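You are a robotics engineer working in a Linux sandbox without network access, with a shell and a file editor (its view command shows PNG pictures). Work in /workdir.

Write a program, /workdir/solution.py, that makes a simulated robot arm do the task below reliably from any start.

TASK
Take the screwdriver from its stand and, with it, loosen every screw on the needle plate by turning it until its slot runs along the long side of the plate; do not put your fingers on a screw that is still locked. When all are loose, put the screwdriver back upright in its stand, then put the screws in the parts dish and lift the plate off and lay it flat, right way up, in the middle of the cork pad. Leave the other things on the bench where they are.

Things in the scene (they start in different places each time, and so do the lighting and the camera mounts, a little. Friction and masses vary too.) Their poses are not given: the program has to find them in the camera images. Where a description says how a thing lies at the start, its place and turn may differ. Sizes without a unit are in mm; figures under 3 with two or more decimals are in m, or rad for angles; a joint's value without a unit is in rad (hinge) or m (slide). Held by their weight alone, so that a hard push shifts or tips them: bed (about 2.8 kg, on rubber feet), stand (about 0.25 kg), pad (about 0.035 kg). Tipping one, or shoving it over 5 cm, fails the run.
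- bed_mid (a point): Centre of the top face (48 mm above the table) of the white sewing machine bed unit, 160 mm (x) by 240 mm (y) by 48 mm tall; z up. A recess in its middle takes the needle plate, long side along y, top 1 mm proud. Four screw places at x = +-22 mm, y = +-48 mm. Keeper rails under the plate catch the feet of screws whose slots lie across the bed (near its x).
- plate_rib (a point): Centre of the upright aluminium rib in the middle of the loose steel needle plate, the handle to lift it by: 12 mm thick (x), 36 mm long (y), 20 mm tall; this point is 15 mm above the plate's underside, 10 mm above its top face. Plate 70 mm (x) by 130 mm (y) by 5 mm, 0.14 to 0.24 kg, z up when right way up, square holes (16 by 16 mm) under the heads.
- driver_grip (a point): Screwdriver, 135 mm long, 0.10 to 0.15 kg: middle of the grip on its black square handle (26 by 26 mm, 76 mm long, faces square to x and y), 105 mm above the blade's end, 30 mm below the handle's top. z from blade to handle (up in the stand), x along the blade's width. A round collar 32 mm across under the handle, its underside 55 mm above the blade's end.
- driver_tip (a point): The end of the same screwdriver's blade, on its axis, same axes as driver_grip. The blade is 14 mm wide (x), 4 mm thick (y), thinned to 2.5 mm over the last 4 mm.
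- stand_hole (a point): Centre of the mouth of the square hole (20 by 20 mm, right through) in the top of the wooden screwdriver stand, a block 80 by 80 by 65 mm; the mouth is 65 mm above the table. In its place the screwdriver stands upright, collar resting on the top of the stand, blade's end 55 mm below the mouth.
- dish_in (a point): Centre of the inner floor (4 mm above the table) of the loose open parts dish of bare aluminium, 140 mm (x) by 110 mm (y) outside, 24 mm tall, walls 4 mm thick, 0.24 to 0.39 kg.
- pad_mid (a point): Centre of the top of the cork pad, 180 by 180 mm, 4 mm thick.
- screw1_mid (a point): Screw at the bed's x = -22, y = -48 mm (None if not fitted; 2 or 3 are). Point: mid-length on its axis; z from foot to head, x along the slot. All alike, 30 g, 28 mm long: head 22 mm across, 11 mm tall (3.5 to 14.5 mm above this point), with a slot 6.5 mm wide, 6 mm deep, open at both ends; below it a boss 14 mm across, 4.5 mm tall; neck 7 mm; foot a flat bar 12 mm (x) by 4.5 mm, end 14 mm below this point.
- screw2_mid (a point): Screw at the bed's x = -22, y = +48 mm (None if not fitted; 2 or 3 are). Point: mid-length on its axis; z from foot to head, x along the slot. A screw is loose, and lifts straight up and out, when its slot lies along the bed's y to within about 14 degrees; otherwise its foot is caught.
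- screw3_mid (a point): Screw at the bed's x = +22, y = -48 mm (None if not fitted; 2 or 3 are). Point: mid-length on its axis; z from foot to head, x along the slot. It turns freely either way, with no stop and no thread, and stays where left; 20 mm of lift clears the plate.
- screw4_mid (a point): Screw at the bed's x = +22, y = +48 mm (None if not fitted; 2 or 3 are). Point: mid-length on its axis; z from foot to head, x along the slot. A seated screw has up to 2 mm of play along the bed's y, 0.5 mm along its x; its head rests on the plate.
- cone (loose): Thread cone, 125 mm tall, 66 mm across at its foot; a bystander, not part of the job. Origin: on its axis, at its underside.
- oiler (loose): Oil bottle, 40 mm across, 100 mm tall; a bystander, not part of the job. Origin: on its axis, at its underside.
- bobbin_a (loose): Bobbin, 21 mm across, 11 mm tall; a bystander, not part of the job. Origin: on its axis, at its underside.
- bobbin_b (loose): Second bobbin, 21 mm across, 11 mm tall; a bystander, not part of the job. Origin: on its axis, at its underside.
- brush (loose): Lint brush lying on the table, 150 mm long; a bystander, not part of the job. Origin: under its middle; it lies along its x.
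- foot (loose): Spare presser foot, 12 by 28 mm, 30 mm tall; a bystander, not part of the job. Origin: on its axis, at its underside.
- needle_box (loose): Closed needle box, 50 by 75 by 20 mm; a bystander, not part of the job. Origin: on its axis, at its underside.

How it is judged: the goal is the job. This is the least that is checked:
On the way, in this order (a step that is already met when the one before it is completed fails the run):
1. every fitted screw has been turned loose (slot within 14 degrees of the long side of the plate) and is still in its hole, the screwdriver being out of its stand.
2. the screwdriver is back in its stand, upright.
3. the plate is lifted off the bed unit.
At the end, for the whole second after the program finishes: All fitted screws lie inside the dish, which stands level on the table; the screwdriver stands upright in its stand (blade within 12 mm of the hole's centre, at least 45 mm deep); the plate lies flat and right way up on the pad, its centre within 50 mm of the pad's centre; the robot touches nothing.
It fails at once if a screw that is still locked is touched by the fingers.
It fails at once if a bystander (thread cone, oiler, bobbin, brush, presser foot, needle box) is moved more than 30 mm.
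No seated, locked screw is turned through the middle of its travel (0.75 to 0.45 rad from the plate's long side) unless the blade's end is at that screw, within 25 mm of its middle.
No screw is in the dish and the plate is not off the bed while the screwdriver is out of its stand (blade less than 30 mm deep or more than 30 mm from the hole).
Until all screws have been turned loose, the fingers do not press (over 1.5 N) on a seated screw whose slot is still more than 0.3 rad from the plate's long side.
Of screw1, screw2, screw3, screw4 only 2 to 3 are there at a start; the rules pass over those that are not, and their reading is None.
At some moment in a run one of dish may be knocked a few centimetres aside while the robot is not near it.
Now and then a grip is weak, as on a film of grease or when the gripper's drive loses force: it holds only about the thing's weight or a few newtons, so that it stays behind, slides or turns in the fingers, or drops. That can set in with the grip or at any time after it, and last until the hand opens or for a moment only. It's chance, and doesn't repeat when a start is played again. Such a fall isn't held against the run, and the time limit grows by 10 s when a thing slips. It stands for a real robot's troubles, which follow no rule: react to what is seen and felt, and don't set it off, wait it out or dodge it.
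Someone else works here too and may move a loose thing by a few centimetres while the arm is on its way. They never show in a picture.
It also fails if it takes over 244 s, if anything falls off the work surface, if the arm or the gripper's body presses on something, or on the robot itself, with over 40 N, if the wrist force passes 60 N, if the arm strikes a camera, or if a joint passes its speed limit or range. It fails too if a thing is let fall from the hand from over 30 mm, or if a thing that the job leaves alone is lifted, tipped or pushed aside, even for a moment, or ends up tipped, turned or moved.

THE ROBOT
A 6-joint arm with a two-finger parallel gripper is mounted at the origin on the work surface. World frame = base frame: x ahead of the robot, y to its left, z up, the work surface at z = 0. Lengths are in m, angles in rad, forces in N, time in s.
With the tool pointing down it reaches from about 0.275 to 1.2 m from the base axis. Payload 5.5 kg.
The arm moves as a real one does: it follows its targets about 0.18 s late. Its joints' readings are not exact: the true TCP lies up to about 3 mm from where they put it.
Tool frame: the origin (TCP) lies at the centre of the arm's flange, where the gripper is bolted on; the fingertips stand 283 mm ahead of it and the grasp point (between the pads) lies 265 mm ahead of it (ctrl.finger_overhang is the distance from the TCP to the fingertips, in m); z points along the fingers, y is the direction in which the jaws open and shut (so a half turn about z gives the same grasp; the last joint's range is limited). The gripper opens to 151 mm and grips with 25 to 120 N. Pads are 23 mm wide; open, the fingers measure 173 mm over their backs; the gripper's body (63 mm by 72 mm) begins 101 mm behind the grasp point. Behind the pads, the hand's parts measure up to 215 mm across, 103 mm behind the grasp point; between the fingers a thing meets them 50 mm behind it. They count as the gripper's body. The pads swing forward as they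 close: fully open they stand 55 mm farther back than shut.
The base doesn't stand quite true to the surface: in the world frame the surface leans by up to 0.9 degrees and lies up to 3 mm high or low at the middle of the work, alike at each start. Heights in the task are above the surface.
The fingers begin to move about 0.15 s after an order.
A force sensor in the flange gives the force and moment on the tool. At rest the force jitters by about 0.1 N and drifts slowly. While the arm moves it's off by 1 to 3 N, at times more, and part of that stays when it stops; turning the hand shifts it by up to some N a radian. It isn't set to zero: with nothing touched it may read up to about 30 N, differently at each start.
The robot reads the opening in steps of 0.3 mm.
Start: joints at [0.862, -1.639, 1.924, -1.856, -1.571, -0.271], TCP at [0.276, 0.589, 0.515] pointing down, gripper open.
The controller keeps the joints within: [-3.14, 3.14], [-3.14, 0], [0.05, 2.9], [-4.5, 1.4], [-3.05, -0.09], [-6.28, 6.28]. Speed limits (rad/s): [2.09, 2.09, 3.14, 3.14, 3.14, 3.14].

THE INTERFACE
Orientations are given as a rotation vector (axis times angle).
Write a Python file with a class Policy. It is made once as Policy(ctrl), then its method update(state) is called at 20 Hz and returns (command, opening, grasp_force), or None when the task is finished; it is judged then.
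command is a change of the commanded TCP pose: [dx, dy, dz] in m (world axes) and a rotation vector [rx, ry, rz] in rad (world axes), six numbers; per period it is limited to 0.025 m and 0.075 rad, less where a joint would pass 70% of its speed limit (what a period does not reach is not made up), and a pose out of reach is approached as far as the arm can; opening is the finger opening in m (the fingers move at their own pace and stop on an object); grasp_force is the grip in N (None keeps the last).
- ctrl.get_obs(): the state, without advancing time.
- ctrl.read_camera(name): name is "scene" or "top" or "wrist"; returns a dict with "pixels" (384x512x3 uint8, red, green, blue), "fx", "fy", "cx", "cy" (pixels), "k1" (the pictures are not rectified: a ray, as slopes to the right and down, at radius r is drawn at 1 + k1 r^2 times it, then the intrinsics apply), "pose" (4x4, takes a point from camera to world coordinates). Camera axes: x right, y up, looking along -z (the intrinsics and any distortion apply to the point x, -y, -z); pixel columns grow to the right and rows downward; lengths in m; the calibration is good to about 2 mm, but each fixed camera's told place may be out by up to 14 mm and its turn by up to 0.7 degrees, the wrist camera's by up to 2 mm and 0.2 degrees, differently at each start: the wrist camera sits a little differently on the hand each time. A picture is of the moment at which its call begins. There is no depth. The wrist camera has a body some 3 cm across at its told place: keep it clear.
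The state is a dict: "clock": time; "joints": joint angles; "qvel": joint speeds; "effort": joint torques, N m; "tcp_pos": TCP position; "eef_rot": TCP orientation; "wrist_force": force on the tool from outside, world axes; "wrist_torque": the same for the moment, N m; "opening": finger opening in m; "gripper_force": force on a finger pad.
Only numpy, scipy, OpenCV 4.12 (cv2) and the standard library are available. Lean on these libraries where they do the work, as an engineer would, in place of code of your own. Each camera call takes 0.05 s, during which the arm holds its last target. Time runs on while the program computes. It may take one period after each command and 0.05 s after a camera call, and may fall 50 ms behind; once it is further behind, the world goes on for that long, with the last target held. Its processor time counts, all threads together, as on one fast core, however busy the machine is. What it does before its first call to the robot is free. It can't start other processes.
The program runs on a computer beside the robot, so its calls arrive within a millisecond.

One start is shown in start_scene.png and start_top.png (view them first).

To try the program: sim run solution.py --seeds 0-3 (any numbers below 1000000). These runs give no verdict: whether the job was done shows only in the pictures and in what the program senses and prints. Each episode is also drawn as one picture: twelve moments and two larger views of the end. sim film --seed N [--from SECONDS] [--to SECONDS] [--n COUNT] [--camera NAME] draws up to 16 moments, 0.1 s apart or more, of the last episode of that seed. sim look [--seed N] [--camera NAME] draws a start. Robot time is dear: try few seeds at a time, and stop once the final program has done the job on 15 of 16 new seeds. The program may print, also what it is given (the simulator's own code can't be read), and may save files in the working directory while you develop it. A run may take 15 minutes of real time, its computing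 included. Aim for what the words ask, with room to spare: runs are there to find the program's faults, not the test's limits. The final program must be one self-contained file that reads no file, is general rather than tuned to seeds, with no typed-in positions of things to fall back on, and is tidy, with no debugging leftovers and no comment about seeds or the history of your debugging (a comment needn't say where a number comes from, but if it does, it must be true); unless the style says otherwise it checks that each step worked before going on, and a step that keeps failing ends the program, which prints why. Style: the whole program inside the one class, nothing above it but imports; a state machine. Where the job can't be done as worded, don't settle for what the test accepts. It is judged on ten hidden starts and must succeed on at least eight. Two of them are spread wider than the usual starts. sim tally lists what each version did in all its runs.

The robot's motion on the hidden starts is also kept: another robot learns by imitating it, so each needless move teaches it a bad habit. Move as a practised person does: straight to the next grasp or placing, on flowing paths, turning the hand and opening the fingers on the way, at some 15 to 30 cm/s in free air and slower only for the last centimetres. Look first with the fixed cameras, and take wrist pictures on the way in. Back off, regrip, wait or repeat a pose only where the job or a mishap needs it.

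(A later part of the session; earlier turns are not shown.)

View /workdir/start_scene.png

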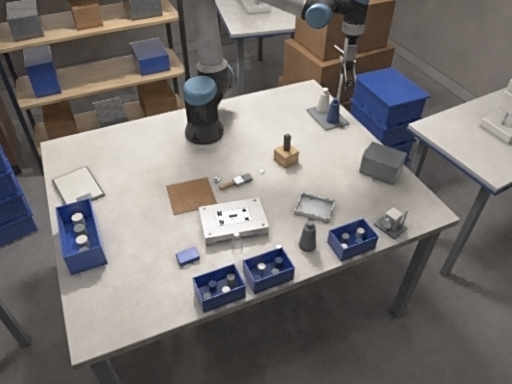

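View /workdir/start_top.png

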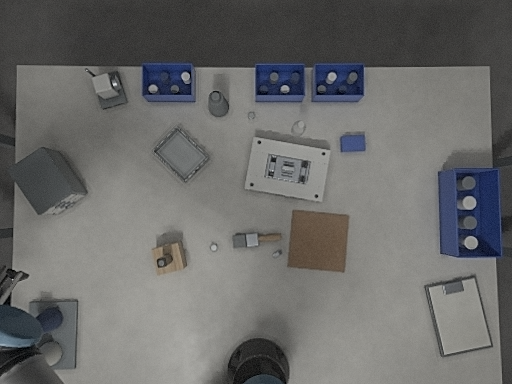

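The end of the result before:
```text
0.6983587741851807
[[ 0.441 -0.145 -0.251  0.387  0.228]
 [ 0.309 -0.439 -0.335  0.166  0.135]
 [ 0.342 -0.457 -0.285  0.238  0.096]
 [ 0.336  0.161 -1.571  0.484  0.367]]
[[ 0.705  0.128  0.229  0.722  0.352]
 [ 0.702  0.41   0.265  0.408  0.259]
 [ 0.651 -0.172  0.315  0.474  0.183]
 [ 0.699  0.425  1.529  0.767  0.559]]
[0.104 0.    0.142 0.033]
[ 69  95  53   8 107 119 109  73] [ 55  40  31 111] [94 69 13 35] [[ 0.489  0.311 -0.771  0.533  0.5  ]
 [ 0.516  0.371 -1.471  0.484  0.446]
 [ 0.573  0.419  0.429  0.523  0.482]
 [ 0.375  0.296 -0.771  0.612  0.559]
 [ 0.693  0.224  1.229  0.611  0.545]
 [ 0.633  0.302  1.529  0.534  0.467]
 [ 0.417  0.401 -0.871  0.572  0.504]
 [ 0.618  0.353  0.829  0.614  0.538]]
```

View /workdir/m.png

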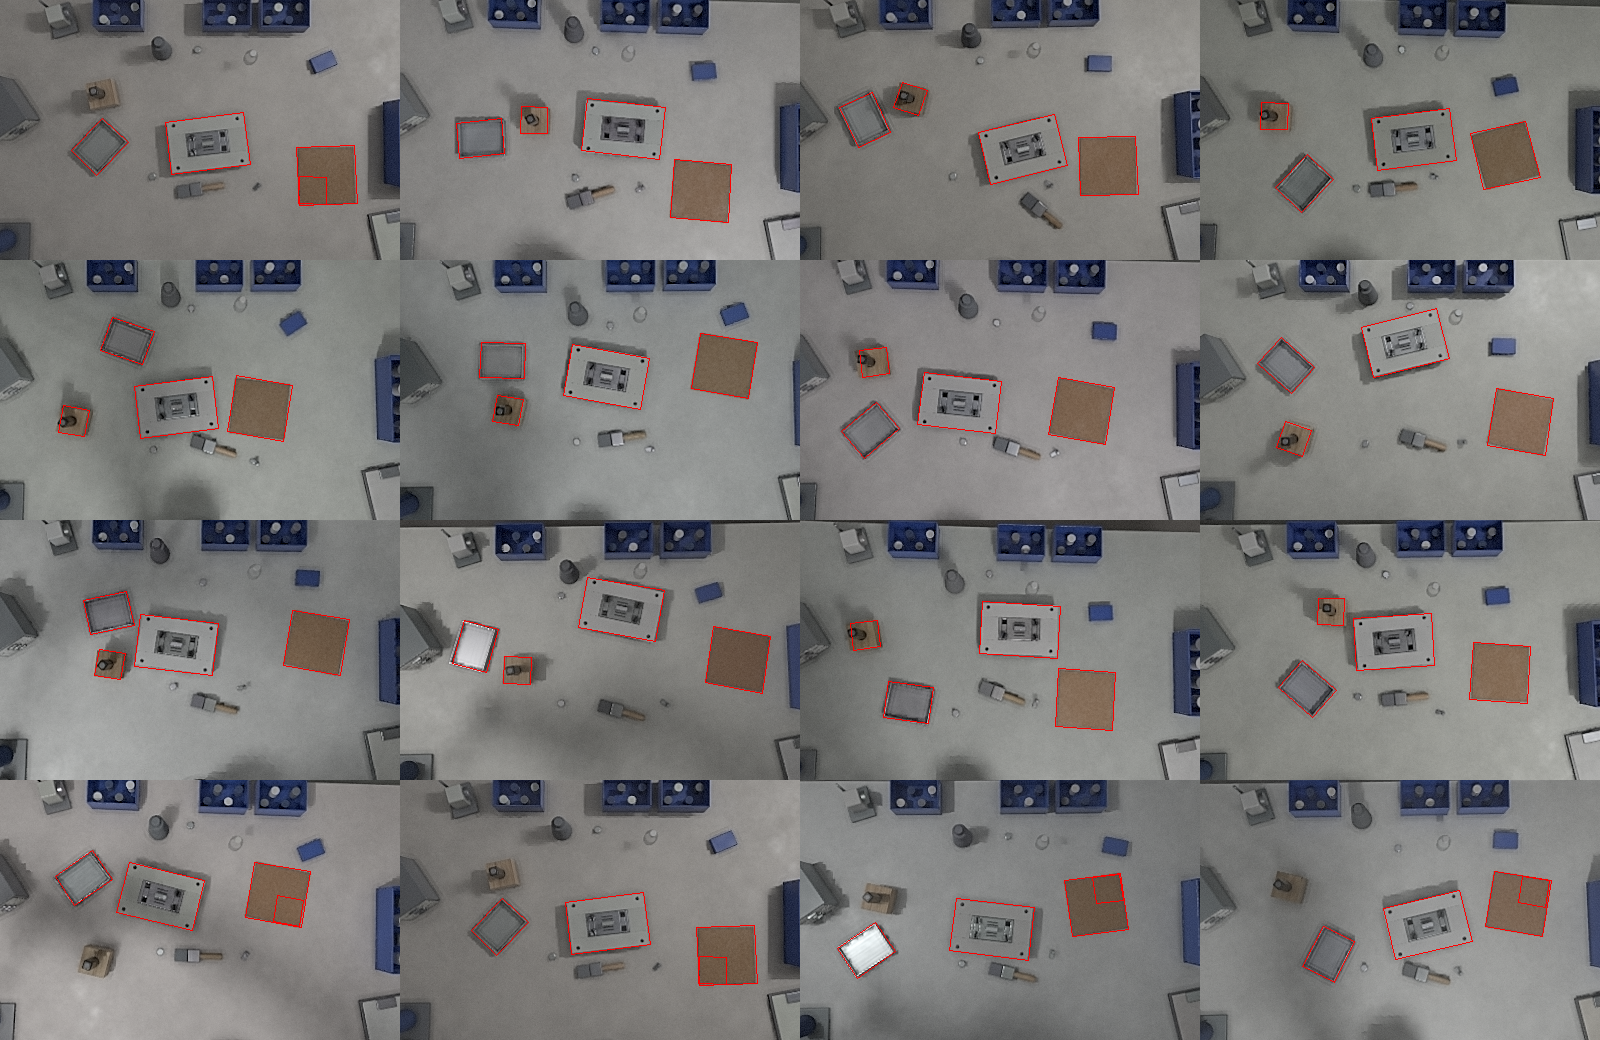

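```bash
cd /workdir; cat > solution.py <<'E'
import itertools
from types import SimpleNamespace

import cv2
import numpy as np
from scipy.ndimage import gaussian_filter1d
from scipy.spatial.transform import Rotation


class Policy:
    """Loosens the needle plate's screws, clears them into the dish and lays the plate on the pad.

    A state machine: each state is a generator that yields once per control period and returns
    the next state. The hand's pose is (x, y, z of the fingertips, yaw, pitch).
    """

    # Heights above the table and other sizes, in m.
    BED_TOP, PLATE_TOP, HEAD_TOP = 0.048, 0.049, 0.060
    STAND_TOP, HANDLE_TOP, DISH_FLOOR, DISH_RIM, PAD_TOP = 0.065, 0.145, 0.004, 0.024, 0.004
    DRIVER_LENGTH, HANDLE_HELD = 0.135, 0.047
    CARRY_HEIGHT = 0.14
    PLACES = ((-0.022, -0.048), (-0.022, 0.048), (0.022, -0.048), (0.022, 0.048))

    # For each thing: height of the face that is matched, half sizes, period of its symmetry.
    SHAPES = {
        "bed": (BED_TOP, (0.080, 0.120), np.pi),
        "pad": (PAD_TOP, (0.090, 0.090), np.pi / 2),
        "stand": (STAND_TOP, (0.040, 0.040), np.pi / 2),
        "dish": (DISH_RIM, (0.070, 0.055), np.pi),
        "handle": (HANDLE_TOP, (0.013, 0.013), np.pi / 2),
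    }
    MIN_SCORE = {"bed": 0.25, "pad": 0.4, "stand": 0.3, "dish": 0.3, "handle": 0.15}

    # Layout of the estimate: wrist camera mount error, table plane, then x, y, yaw of each thing.
    MOUNT, TABLE = slice(0, 6), slice(6, 9)
    AT = {name: slice(9 + 3 * i, 12 + 3 * i) for i, name in enumerate(SHAPES)}

    LOOSE = 0.17
    BACKLASH = 0.2
    MAX_TRIES = 4

    def __init__(self, ctrl):
        cv2.setNumThreads(1)
        self.ctrl = ctrl
        self.obs = None
        self.machine = self.run()
        self.tries = {}
        self.opening, self.force = 0.15, 60.0
        self.strokes = []
        self.next_picture = 0.0
        self.held = None
        self.x = np.zeros(9 + 3 * len(self.SHAPES))
        self.cov = np.diag(np.r_[[0.0018] * 3, [0.003] * 3, 0.003, 0.009, 0.009,
                                 [0.03, 0.03, 0.2] * len(self.SHAPES)] ** 2)
        self.table_mid = np.zeros(2)
        self.seen = dict.fromkeys(self.SHAPES, -np.inf)
        self.screws = [SimpleNamespace(place=np.array(p), votes=0.0, slots=[], turned=False, cleared=False)
                       for p in self.PLACES]
        self.screw = None

    # ------------------------------------------------------------------ state machine

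    def update(self, state):
        first = self.obs is None
        self.obs = state
        if first:
            self.sent = (np.array(state["tcp_pos"]), Rotation.from_rotvec(state["eef_rot"]))
            self.base = np.zeros(5)
            self.base = self.hand()
        if next(self.machine, "end") == "end":
            return None
        return self.command(), self.opening, self.force

    def run(self):
        state = self.survey
        try:
            while state is not None:
                state = yield from state()
        except RuntimeError as why:
            print(f"Giving up in {state.__name__}: {why}")

    def retry(self, state, why):
        """Counts a mishap and gives the state that deals with it, unless it keeps happening."""
        self.tries[why] = self.tries.get(why, 0) + 1
        if self.tries[why] > self.MAX_TRIES:
            raise RuntimeError(why)
        print(f"{self.now:.1f} s: {why}")
        return state

    def survey(self):
        """Finds the things roughly with the top camera."""
        picture = self.picture("top")
        found = {}
        for name in ("bed", "pad", "stand", "dish"):
            pose, score = self.match(picture, name, (0.58, 0.0, 0.0), (0.33, 0.6, np.pi), 0.003, found)
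            if score < self.MIN_SCORE[name]:
                yield
                return self.retry(self.survey, f"the top camera does not show the {name}")
            found[name] = self.x[self.AT[name]] = pose
        self.table_mid = found["bed"][:2]
        yield
        return self.take_driver

    def take_driver(self):
        """Goes to the stand, finding the handle on the way in, and grips it."""
        self.opening, self.held = 0.06, None
        self.seen["handle"] = -np.inf
        above = self.HANDLE_TOP + 0.02
        self.travel(self.world("stand", (0, 0, above)), clear=above)

        def follow():
            if self.time_left() < 1.9:
                picture = self.picture()
                if self.track(picture, "stand"):
                    self.track(picture, "handle")
                if self.seen["handle"] > -np.inf:
                    self.steer(self.world("handle", (0, 0, above)), self.handle_yaw())
                else:
                    self.steer(self.world("stand", (0, 0, above)))

        yield from self.move(follow, early=0.15)
        if self.now - self.seen["handle"] > 1.0:
            self.travel(self.goal()[:3] + (0, 0, 0.04))
            yield from self.move()
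            return self.retry(self.take_driver, "the screwdriver is not to be seen in its stand")
        grip = self.world("handle", (0, 0, self.HANDLE_TOP - self.HANDLE_HELD))
        if (yield from self.lower(grip, speed=0.08, limit=8.0)):
            self.travel(self.world("handle", (0, 0, above + 0.03)))
            yield from self.move()
            return self.retry(self.take_driver, "the fingers struck the screwdriver")
        if not (yield from self.grip(0.026, 60.0)):
            yield from self.let_go(0.06)
            self.travel(self.world("handle", (0, 0, above + 0.03)))
            yield from self.move()
            return self.retry(self.take_driver, "the fingers missed the handle")
        self.held = "driver"
        self.driver = SimpleNamespace(gripped_at=self.hand(), rows=None, shift=np.zeros(2), doubts=0,
                                      crosswise=False, glints=[])
        self.driver.rows = self.driver_rows(self.picture())
        return self.bring_driver

    def handle_yaw(self):
        """The grip on the square handle that is nearest to the way the locked slots lie."""
        return self.nearest(self.yaw("handle"), self.yaw("bed") + 0.1, np.pi / 2)

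    def bring_driver(self):
        """Lifts the screwdriver and takes it to the bed, finding its blade and the screws on the way."""
        self.screw = None
        hover = self.HEAD_TOP + 0.045
        self.travel(self.world("bed", (0, 0, hover)) - self.tip(), clear=self.CARRY_HEIGHT + self.hang(), rise=0.07)
        start = self.hand()

        def follow():
            picture = self.picture()
            if self.driver_slipped(picture):
                return True
            if self.hand()[2] - start[2] > 0.04:
                self.driver.glints.append(self.blade_glint(picture))
            if self.time_left() < 1.6:
                self.look_at_bed(picture)
            if len(self.driver.glints) >= 4:
                if self.screw is None:
                    self.driver.crosswise = np.median(self.driver.glints) < 0.08
                    self.screw = self.next_locked() if self.now - self.seen["bed"] < 0.5 else None
                if self.screw is not None:
                    self.steer_blade(hover)

        if (yield from self.move(follow, early=0.1, period=0.15)):
            return self.mind_driver
        if self.screw is None:
            yield from self.move(follow, settle=0.6)
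        return self.seat_blade if self.screw is not None else self.check_screws

    def steer_blade(self, height):
        yaw = self.blade_yaw()
        self.steer(self.head(self.screw, height) - self.tip(yaw), yaw)

    def blade_yaw(self):
        """The hand's yaw that lines the blade up with the slot of the present screw."""
        yaw = self.yaw("bed") + self.slot(self.screw)[0] + self.driver.crosswise * np.pi / 2
        return self.nearest(yaw, self.facing() - (not self.driver.crosswise) * self.side() * np.pi / 2, np.pi)

    def seat_blade(self):
        """Lowers the blade into the slot."""
        yaw = self.blade_yaw()
        self.steer_blade(self.HEAD_TOP + 0.005)
        yield from self.move(early=0.1)
        floor = self.head(self.screw, self.HEAD_TOP - 0.0075) - self.tip(yaw)
        touched = yield from self.lower(floor, speed=0.014)
        depth = self.head(self.screw, self.HEAD_TOP)[2] - (self.hand()[2] + self.tip()[2])
        self.note("seat", touched, depth)
        if touched and depth < 0.0028:
            self.steer_blade(self.HEAD_TOP + 0.06)
            yield from self.move(self.watch_work, settle=0.5)
            if self.driver.doubts > 1:
                return self.mind_driver
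            self.screw.misses = getattr(self.screw, "misses", 0) + 1
            if self.screw.misses % 2 == 0:
                self.driver.crosswise = not self.driver.crosswise
                self.steer_blade(self.HEAD_TOP + 0.03)
                yield from self.move(self.watch_work)
            return self.retry(self.seat_blade, "the blade did not enter the slot")
        self.stroke((0, 0, 0.0008, 0, 0), 0.15)
        return self.turn_screw

    def turn_screw(self):
        """Turns the slot along the plate, adding the blade's play in the slot."""
        screw, yaw = self.screw, self.goal()[3]
        angle = self.slot(screw)[0]
        turn = self.nearest(np.pi / 2, angle, np.pi) - angle
        if abs(turn) > 1.0:
            way = self.side() * (-1 if self.driver.crosswise else 1)
            turn = way * (way * turn % np.pi)
        turn += np.sign(turn) * self.BACKLASH
        centre = self.head(screw, self.HEAD_TOP)
        screw.turned, screw.slots = True, []
        shift = self.tip(yaw) - self.tip(yaw + turn)
        self.stroke((*shift, turn, 0), 0.35 + abs(turn) / 1.2, delay=0.05)
        self.screw_busy = screw

        def follow():
            return self.watch_work()

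        yield from self.move(follow, settle=0.2, period=0.3)
        self.screw_busy = None
        screw.slots = []
        if self.driver.doubts > 1:
            return self.mind_driver
        self.screw = self.next_locked()
        if self.screw is None:
            return self.return_driver
        yaw = self.blade_yaw()
        self.travel(self.head(self.screw, self.HEAD_TOP + 0.005) - self.tip(yaw), yaw,
                    clear=self.HEAD_TOP + 0.025 + self.hang(), rise=0.012, drop=0.006)
        if (yield from self.move(self.watch_work, early=0.2)):
            return self.mind_driver
        return self.seat_blade

    screw_busy = None

    def watch_work(self):
        picture = self.picture()
        self.look_at_bed(picture)
        return self.driver_slipped(picture)

    def check_screws(self):
        """Shows the whole plate to the wrist camera when some screw's state is in doubt."""
        yaw = self.goal()[3]
        spot = self.world("bed", (0, 0, self.HEAD_TOP + 0.06)) - 0.06 * np.array([np.cos(yaw), np.sin(yaw), 0])
        self.travel(spot - self.tip(), clear=spot[2] + self.hang(), rise=0.012)
        if (yield from self.move(self.watch_work, settle=0.5)):
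            return self.mind_driver
        self.screw = self.next_locked()
        if self.screw is not None:
            yaw = self.blade_yaw()
            self.travel(self.head(self.screw, self.HEAD_TOP + 0.02) - self.tip(yaw), yaw)
            yield from self.move(self.watch_work)
            return self.seat_blade
        return self.return_driver if self.all_loose() else self.retry(self.check_screws, "the screws cannot be made out")

    def return_driver(self, regrip=False):
        """Puts the screwdriver back in its stand, checking the slots as it leaves the bed."""
        yaw = self.facing()
        above = self.STAND_TOP + 0.012
        self.travel(self.world("stand", (0, 0, above)) - self.tip(yaw), yaw,
                    clear=self.CARRY_HEIGHT + self.hang(), rise=0.03, drop=0.01)
        left = self.now

        def follow():
            picture = self.picture()
            self.driver_slipped(picture)
            if self.now - left < 1.1:
                self.look_at_bed(picture)
            elif not regrip and not self.all_loose():
                return True
            else:
                self.track(picture, "stand")
                self.steer(self.world("stand", (0, 0, above)) - self.tip(yaw))

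        if (yield from self.move(follow, early=0.05, period=0.15)):
            self.halt()
            return self.mind_driver if self.dropped() else self.retry(self.check_screws, "a screw is not yet seen to be loose")
        seat = self.STAND_TOP - 0.055
        touched = yield from self.lower(self.world("stand", (0, 0, seat + 0.006)) - self.tip(), speed=0.05, early=0.1)
        if not touched:
            yield from self.lower(self.world("stand", (0, 0, seat - 0.003)) - self.tip(), speed=0.015)
        height = self.hand()[2] + self.tip()[2] - self.world("stand", (0, 0, seat))[2]
        self.note("return", touched, height)
        if height > 0.02:
            self.travel(self.goal()[:3] + (0, 0, 0.05))
            yield from self.move()
            return self.retry(self.return_driver, "the blade did not enter the stand")
        yield from self.let_go(0.045)
        if regrip:
            self.travel(self.world("stand", (0, 0, self.HANDLE_TOP + 0.05)))
            yield from self.move()
            return self.take_driver
        return self.take_screw

    def mind_driver(self):
        """Deals with a screwdriver that has slid in the fingers or left them."""
        self.halt()
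        yield from self.move(settle=0.3)
        self.note("mind", self.driver.shift, self.obs["opening"])
        stand = self.world("stand", (0, 0, self.HANDLE_TOP + 0.05))
        if np.linalg.norm(self.hand()[:2] - stand[:2]) < 0.006:
            yield from self.let_go(0.06)
            self.travel(stand)
            yield from self.move()
            return self.retry(self.take_driver, "the screwdriver stayed behind")
        if self.dropped():
            raise RuntimeError("driver dropped")
        self.retry(None, "the screwdriver slid in the fingers")
        return (yield from self.return_driver(regrip=True))

    def take_screw(self):
        """Grips the head of the next loose screw across its slot."""
        left = [s for s in self.screws if s.votes > 0 and not s.cleared]
        if not left:
            return self.take_plate
        self.screw = screw = min(left, key=lambda s: np.linalg.norm(self.head(s, 0)[:2] - self.goal()[:2]))
        above = self.HEAD_TOP + 0.008
        self.travel(self.head(screw, above), self.facing(), clear=self.CARRY_HEIGHT, rise=self.rise_out(), drop=0.02)

        def follow():
            if self.time_left() < 1.3:
                self.opening = 0.033
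                self.look_at_bed(self.picture())
                self.steer(self.head(screw, above), self.facing())

        yield from self.move(follow, early=0.1)
        self.note("slot", self.slot(screw))
        if not self.is_loose(screw, 0.23):
            raise RuntimeError("screw locked")
        touched = yield from self.lower(self.head(screw, self.PLATE_TOP + 0.002), speed=0.03)
        self.note("screw", touched)
        if not (yield from self.grip(0.022, 40.0)):
            yield from self.let_go(0.033)
            return self.retry(self.take_screw, "the fingers missed a screw")
        self.held = "screw"
        return self.place_screw

    def rise_out(self):
        """How far the empty hand must rise before it moves sideways."""
        near_stand = np.linalg.norm(self.goal()[:2] - self.world("stand")[:2]) < 0.03
        return max(self.world("stand", (0, 0, self.HANDLE_TOP + 0.008))[2] - self.goal()[2], 0) if near_stand else 0.02

    def place_screw(self):
        """Sets the screw down in the dish, beside those that are there already."""
        count = sum(s.cleared for s in self.screws)
        along = (0.03, -0.03, 0.0)[count]
        start = self.now

        def spot(height):
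            return self.world("dish", (along, 0, height + self.hang()))

        def follow():
            if self.time_left() < 1.5:
                self.track(self.picture(), "dish")
                self.steer(spot(0.035))

        self.travel(spot(0.035), clear=self.CARRY_HEIGHT + self.hang(), rise=0.03, drop=0.02)
        if (yield from self.move(follow, early=0.1)):
            raise RuntimeError("screw dropped")
        touched = yield from self.lower(spot(self.DISH_FLOOR + 0.003), speed=0.04)
        self.note("dish", touched, self.now - self.seen["dish"])
        yield from self.let_go(0.033)
        self.screw.cleared = True
        return self.take_screw

    def take_plate(self):
        """Grips the plate's rib."""
        above = self.PLATE_TOP + 0.028
        self.travel(self.world("bed", (0, 0, above)), self.facing(), clear=self.CARRY_HEIGHT, rise=0.02, drop=0.02)

        def follow():
            if self.time_left() < 1.3:
                self.look_at_bed(self.picture())
                self.steer(self.world("bed", (0, 0, above)), self.facing())

        yield from self.move(follow, early=0.1)
        yield from self.lower(self.world("bed", (0, 0, self.PLATE_TOP + 0.003)), speed=0.04)
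        if not (yield from self.grip(0.012, 70.0)):
            yield from self.let_go(0.033)
            return self.retry(self.take_plate, "the fingers missed the rib")
        self.held = "plate"
        return self.place_plate

    def place_plate(self):
        """Lays the plate in the middle of the pad."""
        def spot(height):
            return self.world("pad", (0, 0, self.PAD_TOP + height + self.hang()))

        def follow():
            if self.time_left() < 1.4:
                self.track(self.picture(), "pad")
                self.steer(spot(0.01))

        self.travel(spot(0.01), clear=self.CARRY_HEIGHT + self.hang(), rise=0.02, drop=0.05)
        if (yield from self.move(follow, early=0.1)):
            raise RuntimeError("plate dropped")
        touched = yield from self.lower(spot(-0.006), speed=0.015)
        self.note("pad", touched, self.hand()[2] - spot(0)[2])
        yield from self.let_go(0.04)
        self.travel(self.goal()[:3] + (0, 0, 0.1))
        yield from self.move(self.watch_work_end, settle=0.2)
        return None

    def watch_work_end(self):
        self.picture()

    def note(self, *a):
        pass

    # ------------------------------------------------------------------ what is known of the work

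    @property
    def now(self):
        return self.obs["clock"]

    @staticmethod
    def nearest(angle, reference, period):
        return reference + (angle - reference + period / 2) % period - period / 2

    def yaw(self, name):
        return self.x[self.AT[name]][2]

    def world(self, name, points=(0, 0, 0), x=None):
        """Takes points from a thing's frame (origin on the table) to the world."""
        x = self.x if x is None else x
        px, py, yaw = x[self.AT[name]]
        height, sx, sy = x[self.TABLE]
        c, s = np.cos(yaw), np.sin(yaw)
        turn = np.array([[1, 0, -sx], [0, 1, -sy], [sx, sy, 1]]) @ np.array([[c, -s, 0], [s, c, 0], [0, 0, 1]])
        z = height + sx * (px - self.table_mid[0]) + sy * (py - self.table_mid[1])
        return np.asarray(points) @ turn.T + (px, py, z)

    def side(self):
        """+1 or -1: the end of the bed, along its y, at which the dish lies."""
        along = self.world("bed", (0, 1, 0)) - self.world("bed")
        return 1 if along @ (self.world("dish") - self.world("bed")) > 0 else -1

    def facing(self):
        """The hand's yaw with the jaws across the plate and the camera towards the dish."""
        return self.yaw("bed") + self.side() * np.pi / 2

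    def slot(self, screw):
        """Angle of a screw's slot from the bed's x and the screw's offset from its place."""
        if not screw.slots:
            return None
        angles, offsets, weights = np.array(screw.slots[-6:]).T
        angles = self.nearest(angles, angles[-1], np.pi)
        agree = np.abs(angles - np.median(angles[-3:])) < 0.12
        weights = weights * (agree + 1e-6)
        angle = np.average(angles, weights=weights)
        flip = np.cos(np.array(screw.slots[-6:])[:, 0] - angle)
        across = np.array([-np.sin(angle), np.cos(angle)])
        play = np.array([0.0004, 0.0015]) ** 2 * across
        return angle, play * np.average(offsets * flip, weights=weights) / (play @ across + 0.0002 ** 2)

    def head(self, screw, height):
        offset = self.slot(screw)[1] if screw.slots else 0.0
        return self.world("bed", (*(screw.place + offset), height))

    def is_loose(self, screw, within=LOOSE):
        return bool(screw.slots) and abs(np.cos(self.slot(screw)[0])) < np.sin(within)

    def all_loose(self):
        fitted = [s for s in self.screws if s.votes > 0 and not s.cleared]
        return all(s.votes != 0 for s in self.screws) and all(self.is_loose(s) for s in fitted)

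    def next_locked(self):
        """The first locked screw on the shortest round from the hand to the stand."""
        locked = [s for s in self.screws if s.votes > 0 and s.slots and not s.cleared and not self.is_loose(s)]

        def length(order):
            path = [self.hand()[:2], *(self.head(s, 0)[:2] for s in order), self.world("stand")[:2]]
            return np.linalg.norm(np.diff(path, axis=0), axis=1).sum()

        return min(itertools.permutations(locked), key=length)[0] if locked else None

    def tip(self, yaw=None):
        """From the fingertips to the end of the held screwdriver's blade, in world axes."""
        grip = self.driver.gripped_at
        tip = self.attitude(grip).inv().apply(self.world("handle", (0, 0, self.STAND_TOP - 0.055)) - grip[:3])
        slide, swing = self.driver.shift
        tip = np.array([tip[0] + swing * (tip[2] + 0.018), 0.0, tip[2] + slide])
        pose = self.goal()
        pose[3] = pose[3] if yaw is None else yaw
        return self.attitude(pose).apply(tip)

    def hang(self):
        """How far the held thing reaches below the fingertips."""
        return -self.tip()[2] if self.held == "driver" else {"screw": 0.0195, "plate": 0.008, None: 0.0}[self.held]

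    # ------------------------------------------------------------------ motion

    @staticmethod
    def attitude(pose):
        return Rotation.from_euler("xyz", (np.pi, pose[4], pose[3]))

    def hand(self):
        """The measured pose of the hand."""
        axes = Rotation.from_rotvec(self.obs["eef_rot"]).as_matrix()
        yaw = self.nearest(np.arctan2(axes[0, 1], -axes[1, 1]), self.aim()[3], 2 * np.pi)
        return np.r_[self.obs["tcp_pos"] + axes[:, 2] * self.ctrl.finger_overhang, yaw, -np.arcsin(axes[2, 0])]

    def stroke(self, change, duration, delay=0.0):
        """Adds a bell-shaped movement; overlapping ones sum to a flowing path."""
        self.strokes.append((self.now + delay, duration, np.array(change, float)))

    def aim(self, ahead=0.0):
        """The commanded pose of the hand."""
        return self.base + sum((0.5 - 0.5 * np.cos(np.pi * np.clip((self.now + ahead - start) / duration, 0, 1))) * change
                               for start, duration, change in self.strokes)

    def goal(self):
        return self.aim(np.inf)

    def time_left(self):
        return max([start + duration - self.now for start, duration, _ in self.strokes], default=-np.inf)

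    def halt(self):
        """Drops the rest of the planned path, easing off."""
        here, speed = self.aim(), (self.aim(0.01) - self.aim()) / 0.01
        self.base, self.strokes = here - speed * 0.08, []
        self.stroke(speed * 0.16, 0.25, delay=-0.125)

    def command(self):
        """The step that takes the commanded TCP pose along the planned path."""
        pose = self.aim(0.05)
        turn = (self.attitude(pose) * self.sent[1].inv()).as_rotvec()
        step = pose[:3] - self.attitude(pose).apply((0, 0, self.ctrl.finger_overhang)) - self.sent[0]
        share = 1 / max(1.0, np.linalg.norm(step) / 0.022, np.linalg.norm(turn) / 0.074)
        self.sent = (self.sent[0] + share * step, Rotation.from_rotvec(share * turn) * self.sent[1])
        return share * np.r_[step, turn]

    @staticmethod
    def pace(distance, turn=0.0):
        return max(0.3 + abs(distance) / 0.24, 0.3 + abs(turn) / 1.3)

    def travel(self, point, yaw=None, clear=None, rise=0.0, drop=0.0):
        """Plans an arc to a point: straight up by `rise`, across at height `clear`, straight down by `drop`."""
        self.base, self.strokes = self.goal() - sum(c for s, d, c in self.strokes if s + d > self.now), \
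            [(s, d, c) for s, d, c in self.strokes if s + d > self.now]
        start = self.goal()
        across = np.r_[point[:2] - start[:2], 0.0, 0.0 if yaw is None else yaw - start[3], 0.0]
        length = np.linalg.norm(across[:2])
        if clear is None:
            across[2] = point[2] - start[2]
            self.stroke(across, self.pace(np.linalg.norm(across[:3]), across[3]))
            return

        def when(part, whole, duration):
            return duration * np.arccos(1 - 2 * np.clip(part / max(whole, 1e-9), 0, 1)) / np.pi

        # The stretch of the way on which the hand passes the screwdriver in its stand.
        stand = self.world("stand", (0, 0, self.HANDLE_TOP + 0.015 + self.hang()))
        nearest = (stand[:2] - start[:2]) @ across[:2] / max(length, 1e-9)
        half = np.sqrt(max(0.075 ** 2 - np.sum((stand[:2] - start[:2]) ** 2) + nearest ** 2, 0.0))
        passes = self.held != "driver" and half > 0 and -half / 2 < nearest < length + half / 2
        top = max(clear + self.x[self.TABLE][0], start[2], point[2], stand[2] if passes else 0.0)
        up, down = top - start[2], top - point[2]
        t_up, t_across, t_down = self.pace(up), self.pace(length, across[3]), self.pace(down)
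        leave = when(rise, up, t_up) if up > 0.001 else 0.0
        sink = max(t_across - when(down - drop, down, t_down), t_across / 2)
        if up < 0.001 and drop == 0:
            t_down = max(t_down, t_across)
            sink = 0.0
        if passes:
            leave = max(leave, when(stand[2] - 0.008 - start[2], up, t_up) - when(nearest - half, length, t_across))
            sink = max(sink, when(nearest + half, length, t_across) - when(top - stand[2] + 0.008, down, t_down))
        self.stroke((0, 0, up, 0, 0), t_up)
        self.stroke(across, t_across, leave)
        self.stroke((0, 0, -down, 0, 0), t_down, leave + sink)

    def steer(self, point, yaw=None):
        """Bends the path under way so that it ends at a newly measured point."""
        goal = self.goal()
        change = np.r_[point - goal[:3], 0.0 if yaw is None else yaw - goal[3], 0.0]
        size = np.linalg.norm(change[:3])
        if size > 1e-4 or abs(change[3]) > 2e-3:
            least = self.pace(size, change[3]) - 0.2
            self.stroke(change, max(least, 0.7 * self.time_left()))

    def move(self, follow=None, early=0.0, settle=0.0, period=0.2):
        """Runs the planned path, calling `follow` at intervals. True if it or a lost load cut the path short."""
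        while self.time_left() > early - settle:
            if self.held and self.dropped():
                return True
            if follow and self.now >= self.next_picture:
                self.next_picture = self.now + period
                if follow():
                    return True
            yield
        return False

    def lower(self, point, speed, limit=4.0, early=0.0):
        """Goes slowly down to a point. True if it stopped at a contact."""
        change = np.r_[point - self.goal()[:3], 0.0, 0.0]
        self.stroke(change * (1, 1, 0, 0, 0), 0.2)
        pieces = max(int(abs(change[2]) / speed / 0.1), 1)
        for i in range(pieces):
            self.stroke((0, 0, change[2] / pieces, 0, 0), 0.2, 0.1 * i)
        forces = []
        while self.time_left() > early - 0.2 * (early == 0):
            forces.append(self.obs["wrist_force"][2])
            if forces[-1] - np.median(forces[-10:]) > limit:
                self.base, self.strokes = self.goal(), []
                self.base[2] = self.hand()[2]
                yield
                return True
            yield
        return False

    def grip(self, width, force):
        """Closes the fingers. True if they hold something of the given width."""
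        self.opening, self.force, self.width = 0.0, force, width
        start, last = self.now, np.inf
        while self.now - start < 0.3 or (abs(self.obs["opening"] - last) > 1e-4 and self.now - start < 2.0):
            last = self.obs["opening"]
            yield
        return abs(self.obs["opening"] + 0.001 - width) < 0.003

    def dropped(self):
        return self.obs["opening"] < self.width - 0.006

    def let_go(self, opening):
        self.opening, self.held = opening, None
        start = self.now
        while self.obs["opening"] < min(opening - 0.002, self.width + 0.005) and self.now - start < 1.5:
            yield

    # ------------------------------------------------------------------ pictures

    def picture(self, camera="wrist"):
        """A picture with its calibration, its table colour and the mask of what the hand does not hide."""
        shot = self.ctrl.read_camera(camera)
        picture = SimpleNamespace(**shot, wrist=camera == "wrist", hand=self.hand(), time=self.now)
        self.prepare(picture, self.obs["opening"])
        self.obs = self.ctrl.get_obs()
        return picture

    def prepare(self, picture, opening):
        picture.free = np.ones(picture.pixels.shape[:2], np.uint8)
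        if picture.wrist:
            for part in self.hand_parts(opening / 2):
                outline = self.project(picture, picture.hand[:3] + self.attitude(picture.hand).apply(part))
                cv2.fillConvexPoly(picture.free, cv2.convexHull(outline.astype(np.int32)), 0)
        sample = picture.pixels[::8, ::8][picture.free[::8, ::8] > 0].astype(np.float32) + 1
        tint = sample / sample.mean(1, keepdims=True)
        grey = np.abs(tint[:, 0] - tint[:, 2]) < 0.2
        picture.gain = 1 / np.median(tint[grey & (sample[:, 1] > np.median(sample[:, 1]) * 0.8)], axis=0)

    def hand_parts(self, half):
        """Corner points of convex pieces that enclose the hand and its load, from the fingertips in tool axes."""
        def box(x, y, z):
            return list(itertools.product((-x, x), y, z))

        parts = [box(0.021, (-0.047, 0.047), (-0.19, -0.132))]
        for s in (-1, 1):
            parts.append(box(0.0135, (s * (half - 0.002), s * (half + 0.014)), (-0.06, 0.001)))
            parts.append(box(0.02, (s * (half - 0.002), s * (half + 0.04)), (-0.053,))
                         + box(0.022, (s * 0.005, s * 0.045), (-0.14,)))
        if self.held == "driver":
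            ring = np.linspace(0, 2 * np.pi, 12)
            parts.append([(0.018 * np.cos(a), 0.019 * np.sin(a), 0.035) for a in ring] + box(0.016, (-0.016, 0.016), (-0.05,)))
            parts.append(box(0.009, (-0.008, 0.008), (0.03, 0.09)))
        elif self.held == "screw":
            parts.append(box(0.013, (-0.013, 0.013), (-0.012, 0.02)))
        elif self.held == "plate":
            parts.append(box(0.068, (-0.038, 0.038), (0.0, 0.01)))
        return np.array(parts, dtype=object)

    def eye(self, picture, x=None):
        """Axes and place of the camera, with the estimated error of its mount taken out."""
        axes, place = picture.pose[:3, :3], picture.pose[:3, 3]
        if not picture.wrist:
            return axes, place
        mount = (self.x if x is None else x)[self.MOUNT]
        return axes @ cv2.Rodrigues(mount[3:])[0], place + axes @ mount[:3]

    def project(self, picture, points, x=None):
        axes, place = self.eye(picture, x)
        local = (points - place) @ axes
        slope = local[..., :2] / np.maximum(-local[..., 2:], 0.01) * (1, -1)
        radius2 = np.minimum(slope[..., :1] ** 2 + slope[..., 1:] ** 2, 2.0)
        return slope * (1 + picture.k1 * radius2) * (picture.fx, picture.fy) + (picture.cx, picture.cy)

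    def sample(self, picture, points):
        """White-balanced colours at a two-dimensional array of world points, and which of them are in view."""
        where = self.project(picture, points).astype(np.float32)
        colours = cv2.remap(picture.pixels, where, None, cv2.INTER_LINEAR, borderMode=cv2.BORDER_REPLICATE)
        return colours * picture.gain, cv2.remap(picture.free, where, None, cv2.INTER_NEAREST) > 0

    @staticmethod
    def brightness(colours):
        return (colours[..., 0] + colours[..., 1] + colours[..., 2]) / 3

    @staticmethod
    def warmth(colours):
        return (colours[..., 0] - colours[..., 2]) / (colours[..., 0] + colours[..., 2] + 20)

    def cue(self, name, colours, cell):
        """A map, from 0 to 1, of what marks a thing: wood colour, dark marks, a busy rim or plain darkness."""
        if name in ("pad", "stand"):
            return np.clip((self.warmth(colours) - 0.03) / 0.09, 0, 1)
        light = np.log(self.brightness(colours) + 10)
        if name == "handle":
            return np.clip((np.percentile(light, 80) - light) / 1.5, 0, 1)
        if name == "dish":
            window = np.ones((int(0.008 / cell) | 1,) * 2)
            plain = cv2.dilate(np.abs(self.warmth(colours)), window) < 0.15
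            return np.clip(cv2.morphologyEx(light, cv2.MORPH_GRADIENT, window) / 0.3, 0, 1) * plain
        window = np.ones((int(0.016 / cell) | 1,) * 2)
        return np.clip(cv2.morphologyEx(light, cv2.MORPH_BLACKHAT, window) / 0.4, 0, 1)

    def stencil(self, name, x, y, cell):
        """Where a thing's cue should be high and where low, given distances from its two centre lines."""
        hx, hy = self.SHAPES[name][1]
        out = np.maximum(x - hx, y - hy)
        if name == "bed":
            dot, gap = np.hypot(x - 0.066, y - 0.1), np.maximum(x - 0.0355, y - 0.0655)
            return (dot < 0.005) * 2 + (np.abs(gap) < 0.7 * cell), (dot > 0.009) & (gap > 0.006) & (out < -0.004)
        if name == "dish":
            return np.abs(out + 0.002) < 0.003, (np.abs(out - 0.0115) < 0.0045) | (np.abs(out + 0.021) < 0.005)
        band = 0.003 if name == "handle" else 0.018
        return (out < 0) & (out > -band), (out > 0) & (out < band)

    def match(self, picture, name, guess, reach, cell, others=None):
        """Best x, y, yaw of a thing within `reach` of a guess, by matching in a rectified view, and its score."""
        height, half, period = self.SHAPES[name]
        n = int(1.2 * np.hypot(*half) / cell) + 2
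        nx, ny = (int(r / cell) + n for r in reach[:2])
        gx, gy = np.mgrid[-nx:nx + 1, -ny:ny + 1] * cell + np.reshape(guess[:2], (2, 1, 1))
        x = self.x.copy()
        x[self.AT[name]] = guess
        top = self.world(name, (0, 0, height), x)
        lean = top[:2] - guess[:2]
        colours, visible = self.sample(picture, np.dstack([gx + lean[0], gy + lean[1], np.full_like(gx, top[2])]))
        cue = (self.cue(name, colours, cell) * visible).astype(np.float32)
        for other, (ox, oy, yaw) in (others or {}).items():
            corners = cv2.boxPoints((((oy - gy[0, 0]) / cell, (ox - gx[0, 0]) / cell),
                                     [(2 * h + 0.006) / cell for h in self.SHAPES[other][1][::-1]], -np.degrees(yaw)))
            cv2.fillConvexPoly(cue, corners.round().astype(np.int32), 0.0)
        visible = visible.astype(np.float32)
        kx, ky = (np.mgrid[-n:n + 1, -n:n + 1] * cell).astype(np.float32)
        step = min(3 * cell / np.hypot(*half), 0.12)
        turns = int(min(reach[2], period / 2) / step + 0.5)
        best = (np.array(guess, float), -1.0)
        for yaw in guess[2] + step * np.arange(-turns, turns + 1):
            c, s = float(np.cos(yaw)), float(np.sin(yaw))
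            means = []
            for part in self.stencil(name, np.abs(c * kx + s * ky), np.abs(c * ky - s * kx), cell):
                part = (part / part.sum()).astype(np.float32)
                share = cv2.matchTemplate(visible, part, cv2.TM_CCORR) if picture.wrist else 1.0
                means.append(cv2.matchTemplate(cue, part, cv2.TM_CCORR) / np.maximum(share, 0.6))
            score = means[0] - means[1]
            i, j = np.unravel_index(score.argmax(), score.shape)
            if score[i, j] > best[1]:
                best = (np.array([gx[i + n, 0], gy[0, j + n], yaw]), float(score[i, j]))
        return best

    def in_view(self, picture, name):
        """The share of a thing's outline that the picture should show."""
        height, (hx, hy), _ = self.SHAPES[name]
        ring = [[(i * hx, j * hy, height) for i in np.linspace(-1, 1, 7) for j in np.linspace(-1, 1, 7)
                 if max(abs(i), abs(j)) == 1]]
        return self.sample(picture, self.world(name, ring))[1].mean()

    def track(self, picture, name):
        """Updates a thing's pose from a wrist picture, searching around if it is not where it was."""
        at, known = self.AT[name], self.seen[name] > -np.inf
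        if name == "handle" and not known:
            self.place("handle", self.x[self.AT["stand"]], 0.003)
        if self.in_view(picture, name) < (0.35 if known and name == "bed" else 0.55):
            return False
        precise = name not in ("dish", "pad")
        if not (precise and known and self.refine(picture, name)):
            if name == "handle":
                guess, reach, cell = np.r_[self.x[self.AT["stand"]][:2], 0.0], (0.008, 0.008, np.pi), 0.0007
            else:
                guess, reach, cell = self.x[at].copy(), (0.07, 0.07, 0.45 if name == "dish" else 0.12), 0.003
            pose, score = self.match(picture, name, guess, reach, cell)
            self.note("match", name, round(score, 2), pose - self.x[at])
            if score < self.MIN_SCORE[name]:
                return False
            before = self.x.copy(), self.cov.copy()
            self.place(name, pose, 0.01)
            if precise and not self.refine(picture, name):
                self.x, self.cov = before
                return False
        self.seen[name] = picture.time
        return True

    def place(self, name, pose, spread):
        at = self.AT[name]
        self.x[at] = pose
        self.cov[at], self.cov[:, at] = 0.0, 0.0
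        self.cov[at, at] = np.diag([spread, spread, 0.2]) ** 2

    def marks(self, picture, name):
        """Rows of x, y, z, direction across and width of a thing's dark marks (width 0: an outer edge)."""
        rows = []
        if name == "bed":
            for sx, sy in itertools.product((-1, 1), repeat=2):
                rows += [(sx * 0.066, sy * 0.1, 0.0485, a, 0.012) for a in np.arange(4) * np.pi / 4]
                rows += [(sx * 0.0355, sy * y, 0.048, 0, 0.0015) for y in (0.006, 0.018, 0.03)]
                rows += [(sx * x, sy * 0.0655, 0.048, np.pi / 2, 0.0015) for x in (0.002, 0.007)]
                rows += [(sx * 0.021, sy * 0.009, 0.049, 0, 0.0025)]
            return np.array(rows)
        height, (half, _), _ = self.SHAPES[name]
        for a in np.arange(4) * np.pi / 2:
            c, s = np.cos(a), np.sin(a)
            face = self.world(name, [(half * c, half * s, height), (0, 0, height)])
            shows = name == "stand" and (self.eye(picture)[1] - face[0]) @ (face[0] - face[1]) > 0
            rows += [(half * c - t * s, half * s + t * c, 0.0 if shows else height, a, 0.0)
                     for t in np.linspace(-1, 1, 6) * (half - 0.007)]
        return np.array(rows)

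    def find_marks(self, picture, name, marks, reach):
        """How far each mark lies from where it is expected, along its direction across, and whether it was found."""
        step = 0.00025
        normal = np.c_[np.cos(marks[:, 3]), np.sin(marks[:, 3]), np.zeros(len(marks))]
        along = np.cross((0, 0, 1), normal)
        n, widths = int(reach / step), np.round(marks[:, 4] / 2 / step).astype(int)
        extent = n + widths.max() + 8
        offsets = np.arange(-extent, extent + 1)
        points = (marks[:, None, None, :3] + along[:, None, None] * np.array([-0.001, 0, 0.001])[:, None, None]
                  + normal[:, None, None] * (offsets * step)[:, None])
        colours, visible = self.sample(picture, self.world(name, points.reshape(-1, len(offsets), 3)))
        value = colours[..., 2] - colours[..., 0] if name == "stand" else self.brightness(colours)
        value, visible = value.reshape(len(marks), 3, -1).mean(1), visible.reshape(len(marks), 3, -1).all(1)
        slope = gaussian_filter1d(value, 2.5, axis=1, order=1)
        rows, centres = np.arange(len(marks))[:, None], extent + np.arange(-n, n + 1)
        rise, fall = slope[rows, centres + widths[:, None]], -slope[rows, centres - widths[:, None]]
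        response = np.where(widths[:, None] > 0, np.sqrt(np.maximum(rise, 0) * np.maximum(fall, 0)), rise)
        peak = np.clip(response.argmax(1), 1, 2 * n - 1)
        a, b, c = (response[rows[:, 0], peak + k] for k in (-1, 0, 1))
        shown = np.all(visible | (np.abs(offsets) > widths[:, None] + 10), axis=1)
        found = shown & (b > 0.8) & (b >= a) & (b >= c)
        shift = (peak - n + 0.5 * (a - c) / np.minimum(a - 2 * b + c, -1e-6)) * step
        return np.where(found, shift, 0.0), found, shown, normal

    def refine(self, picture, name):
        """Kalman update of a thing's pose, the table plane and the camera mount from the thing's marks."""
        marks, before = self.marks(picture, name), self.x.copy()
        index = np.r_[0:9, self.AT[name]]
        prior = self.cov + np.diag(np.r_[np.zeros(9), [0.00005, 0.00005, 0.0002] * len(self.SHAPES)] ** 2)
        for reach in (0.004, 0.002):
            shift, found, shown, normal = self.find_marks(picture, name, marks, reach)
            if found.sum() < max(9, 0.5 * shown.sum()):
                self.x = before
                return False
            points, normal = marks[found, :3], normal[found]
            pixels = self.project(picture, self.world(name, points))
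            tangent = self.project(picture, self.world(name, points + 0.001 * np.cross((0, 0, 1), normal))) - pixels
            across = tangent[:, ::-1] * (1, -1) / np.linalg.norm(tangent, axis=1, keepdims=True)
            miss = np.sum(across * (self.project(picture, self.world(name, points + shift[found, None] * normal)) - pixels), 1)
            jacobian = np.zeros((len(points), len(self.x)))
            for k in index:
                x = self.x.copy()
                x[k] += 1e-5
                jacobian[:, k] = np.sum(across * (self.project(picture, self.world(name, points, x), x) - pixels), 1) / 1e-5
            miss += jacobian @ (self.x - before)
            # Each picture has a small pose error of its own, common to all its marks.
            wobble = jacobian[:, self.MOUNT] * np.r_[[0.0003] * 3, [0.0005] * 3]
            spread = jacobian @ prior @ jacobian.T + wobble @ wobble.T
            noise = np.full(len(points), 0.5 ** 2)
            for _ in range(4):
                inverse = np.linalg.inv(spread + np.diag(noise))
                residual = noise * (inverse @ miss)
                noise = 0.5 ** 2 * (1 + (residual / 0.7) ** 2) ** 2
            gain = prior @ jacobian.T @ inverse
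            self.x = before + gain @ miss
        self.note("refine", name, int(shown.sum()), int(found.sum()), int(np.sum(np.abs(residual) < 0.8)),
                  round(float(np.median(np.abs(residual))), 2), round(float(miss @ inverse @ miss), 1))
        if np.sum(np.abs(residual) < 0.8) < max(9, 0.55 * shown.sum()):
            self.x = before
            return False
        self.cov = prior - gain @ jacobian @ prior
        return True

    def look_at_bed(self, picture):
        """Updates the bed's pose and, for each screw place in view, whether a screw is there and how its slot lies."""
        if not self.track(picture, "bed"):
            return
        grid = np.linspace(-1, 1, 7)
        square = np.stack(np.meshgrid(grid, grid, 0.0), -1)[:, :, 0]
        for screw in self.screws:
            if screw is self.screw_busy or screw.cleared:
                continue
            centre = np.r_[screw.place, self.HEAD_TOP]
            if not self.sample(picture, self.world("bed", centre + 0.009 * square))[1].all():
                continue
            angle, offset, contrast = self.find_slot(picture, centre)
            hole = self.sample(picture, self.world("bed", np.r_[screw.place, self.PLATE_TOP] + 0.006 * square))[0]
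            white = self.sample(picture, self.world("bed", (*(screw.place * (2.4, 1)), self.BED_TOP) + 0.008 * square))[0]
            dark = np.percentile(self.brightness(hole), 85) / np.percentile(self.brightness(white), 70)
            self.note("place", screw.place, round(angle, 3), round(offset * 1000, 2), round(contrast, 2), round(dark, 2))
            if contrast > 0.35 and dark > 0.3:
                screw.votes += 1.01
                distance = np.linalg.norm(self.world("bed", centre) - self.eye(picture)[1])
                screw.slots.append((angle, offset, distance ** -4))
            elif dark < 0.35:
                screw.votes -= 1.0

    def find_slot(self, picture, centre):
        """Angle, sideways offset and contrast of the dark bar across a screw's head."""
        step = 0.00025
        angles = np.arange(0, np.pi, np.pi / 36)[:, None, None]
        along, across = np.linspace(-0.007, 0.007, 8)[:, None], np.arange(-40, 41) * step
        points = centre + np.stack([along * np.cos(angles) - across * np.sin(angles),
                                    along * np.sin(angles) + across * np.cos(angles), 0 * (angles + along + across)], -1)
        colours = self.sample(picture, self.world("bed", points.reshape(-1, len(across), 3)))[0]
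        light = np.log(self.brightness(colours) + 10).reshape(len(angles), len(along), -1).mean(1)
        inside, beside = cv2.blur(light, (21, 1)), cv2.blur(light, (9, 1))
        middle = np.arange(28, 53)
        contrast = np.minimum(beside[:, middle - 19], beside[:, middle + 19]) - inside[:, middle]
        i, j = np.unravel_index(contrast.argmax(), contrast.shape)
        angle, offset = float(angles[i, 0, 0]), across[middle[j]]
        stations = np.linspace(-0.0075, 0.0075, 11)
        for _ in range(2):
            c, s = np.cos(angle), np.sin(angle)
            marks = np.array([(*(centre + (t * c - offset * s, t * s + offset * c, 0)), angle + np.pi / 2, 0.0065)
                              for t in stations])
            shift, found, _, _ = self.find_marks(picture, "bed", marks, 0.0015)
            if found.sum() < 7:
                return angle, offset, 0.0
            turn, move = np.polyfit(stations[found], shift[found], 1)
            angle, offset = angle + turn, offset + move
        return angle, offset, float(contrast[i, j])

    def driver_rows(self, picture):
        """Picture rows of the collar's front edge and of the handle's top rear edge."""
        rows = []
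        for point, sign in (((0.016, 0, 0.033), -1), ((-0.013, 0, -0.047), 1)):
            u, v = self.project(picture, picture.hand[:3] + self.attitude(picture.hand).apply(point)).round().astype(int)
            strip = self.brightness(picture.pixels[v - 25:v + 26, np.r_[u - 7:u - 3, u + 4:u + 8]].astype(np.float32)).mean(1)
            slope = sign * gaussian_filter1d(np.log(strip + 30), 1.0, order=1)
            rows.append(v - 25 + slope.argmax())
        return np.array(rows, float)

    def driver_slipped(self, picture):
        rows = self.driver_rows(picture)
        self.note("rows", rows - self.driver.rows)
        moved = np.abs(rows - self.driver.rows).max() > 3
        self.driver.doubts = self.driver.doubts + 1 if moved else 0
        return False

    def blade_glint(self, picture):
        """How much the spot just past the collar, where only a lengthwise blade shows, differs from its sides."""
        u, v = self.project(picture, picture.hand[:3] + self.attitude(picture.hand).apply((0.016, 0, 0.033))).round().astype(int)
        v = int(self.driver.rows[0])
        strip = np.log(picture.pixels[v - 5:v - 1, u - 9:u + 10].astype(np.float32).mean(0) + 10)
        left, right = strip[4:-8] - strip[:-12], strip[4:-8] - strip[8:-4]
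        strip = cv2.blur(strip, (1, 2))
        left, right = strip[4:-4] - strip[:-8], strip[4:-4] - strip[8:]
        glint = float((np.minimum(np.abs(left), np.abs(right)) * (left * right > 0))[3:-3].max())
        self.note("glint", round(glint, 2))
        return glint
E
sed -i 's/return np.array(parts, dtype=object)/return parts/' solution.py
cat > wrap.txt <<'E'

import pickle as _pk, os as _os, time as _tm
_P = Policy
class Policy(_P):
    def __init__(s, ctrl):
        super().__init__(ctrl)
        k = 0
        while _os.path.exists(f'/workdir/d/r{k}.pkl'): k += 1
        s._f = open(f'/workdir/d/r{k}.pkl', 'wb'); print('log', k); s._k = k; s._st = None
    def _w(s, *a): _pk.dump(a, s._f); s._f.flush()
    def picture(s, camera='wrist'):
        op = s.obs['opening']; p = super().picture(camera)
        s._w('pic', p.time, dict(vars(p)), s.x.copy(), s.held, op); return p
    def note(s, *a):
        s._w('note', s.now, a)
        if a[0] not in ('rows', 'glint', 'place', 'refine', 'match'): print(round(s.now, 1), *[np.round(v, 4) if isinstance(v, (float, np.ndarray)) else v for v in a])
    def update(s, st):
        t = _tm.process_time(); INJECT(s, st); r = super().update(st); dt = _tm.process_time() - t
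        g = s.machine.gi_yieldfrom if r is not None else None
        name = g.__name__ if g else None
        if name != s._st: s._st = name; s._w('note', s.now, ('state', name))
        s._w('obs', st['clock'], st, s.aim(), s.hand(), name, dt, s.x.copy())
        if r is None: print('end', round(s.now, 1), 'mount/table', np.round(s.x[:9] * 1000, 1))
        return r if r is None else AFTER(s, r)
def INJECT(s, st): pass
def AFTER(s, r): return r
E
cat >> util.py <<'E'
def rd(k):
    f=open(f'/workdir/d/r{k}.pkl','rb');L=[]
    while True:
        try: L.append(pickle.load(f))
        except Exception: break
    return L
def notes(k,kinds=None,t0=0,t1=999):
    np.set_printoptions(precision=4,suppress=True,linewidth=200)
    for e in rd(k):
        if e[0]=='note' and t0<=e[1]<=t1 and (kinds is None or e[2][0] in kinds): print(round(e[1],2),*e[2])
def pics(k,t0=0,t1=999): return [e for e in rd(k) if e[0]=='pic' and t0<=e[1]<=t1]
def sheet(k,t0,t1,n=16,mask=False,crop=None,s=1,cols=4):
    P=[e for e in pics(k,t0,t1)];P=[P[i] for i in sorted(set(np.linspace(0,len(P)-1,n).round().astype(int)))];ims=[]
    for e in P:
        im=e[2]['pixels'].copy()
        if mask: cv2.drawContours(im,cv2.findContours(1-e[2]['free'],cv2.RETR_LIST,cv2.CHAIN_APPROX_NONE)[0],-1,(255,0,0))
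        if crop: im=im[crop[1]:crop[3],crop[0]:crop[2]].copy()
        im=cv2.resize(im,None,fx=s,fy=s,interpolation=cv2.INTER_CUBIC)
        cv2.putText(im,f'{e[1]:.2f}',(3,14),0,.5,(255,255,0));ims.append(im)
    mont(ims,cols)
def sig(k,t0,t1,every=1):
    np.set_printoptions(precision=1,suppress=True,linewidth=200)
    for e in [e for e in rd(k) if e[0]=='obs' and t0<=e[1]<=t1][::every]:
        st=e[2];print(f'{e[1]:.2f}',e[5],'aim',e[3][:4]*[1e3,1e3,1e3,57.3],'err',(e[4]-e[3])[:4]*[1e3,1e3,1e3,57.3],'F',st['wrist_force'],f"op {st['opening']*1e3:.1f} gf {st['gripper_force']:.1f} cpu {e[6]*1e3:.0f}")
E
cat > go.sh <<'E'
#!/bin/bash
cat solution.py wrap.txt $2 > dev.py; sim run dev.py --seeds $1
E
chmod +x go.sh; time ./go.sh 0
```

```text
seed 0: stopped at 23.27 s: the program stopped with an error, or used up its computing time (23.27 s, 0.72 s of it while the program computed)
  peaks (forces smoothed over 0.04 s; joint_speed as a share of its limit): {'wrist_N': 8.46, 'joint_speed': 0.47}
  printed:
    Traceback (most recent call last):
      File "/workdir/dev.py", line 979, in update
        t = _tm.process_time(); INJECT(s, st); r = super().update(st); dt = _tm.process_time() - t
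                                                   ~~~~~~~~~~~~~~^^^^
      File "/workdir/dev.py", line 70, in update
        if next(self.machine, "end") == "end":
           ~~~~^^^^^^^^^^^^^^^^^^^^^
      File "/workdir/dev.py", line 78, in run
        state = yield from state()
                ^^^^^^^^^^^^^^^^^^
      File "/workdir/dev.py", line 280, in return_driver
        if (yield from self.move(follow, early=0.05, period=0.15)):
            ^^^^^^^^^^^^^^^^^^^^^^^^^^^^^^^^^^^^^^^^^^^^^^^^^^^^^
      File "/workdir/dev.py", line 593, in move
        if follow():
           ~~~~~~^^
      File "/workdir/dev.py", line 270, in follow
        picture = self.picture()
      File "/workdir/dev.py", line 974, in picture
        s._w('pic', p.time, dict(vars(p)), s.x.copy(), s.held, op); return p
        ~~~~^^^^^^^^^^^^^^^^^^^^^^^^^^^^^^^^^^^^^^^^^^^^^^^^^^^^^^
      File "/workdir/dev.py", line 971, in _w
        def _w(s, *a): _pk.dump(a, s._f); s._f.flush()
                       ~~~~~~~~^^^^^^^^^
    OSError: [Errno 27] File too large
    log 0
    3.6 s: the screwdriver is not to be seen in its stand
    5.9 s: the screwdriver is not to be seen in its stand
    11.8 seat True 0.0059
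    16.8 seat True 0.0062
    20.1 s: a screw is not yet seen to be loose
seed 0 drawn, picture: /workdir/pics/film_6_0.png
1 run

real	0m37.367s
user	0m0.022s
sys	0m0.014s
```

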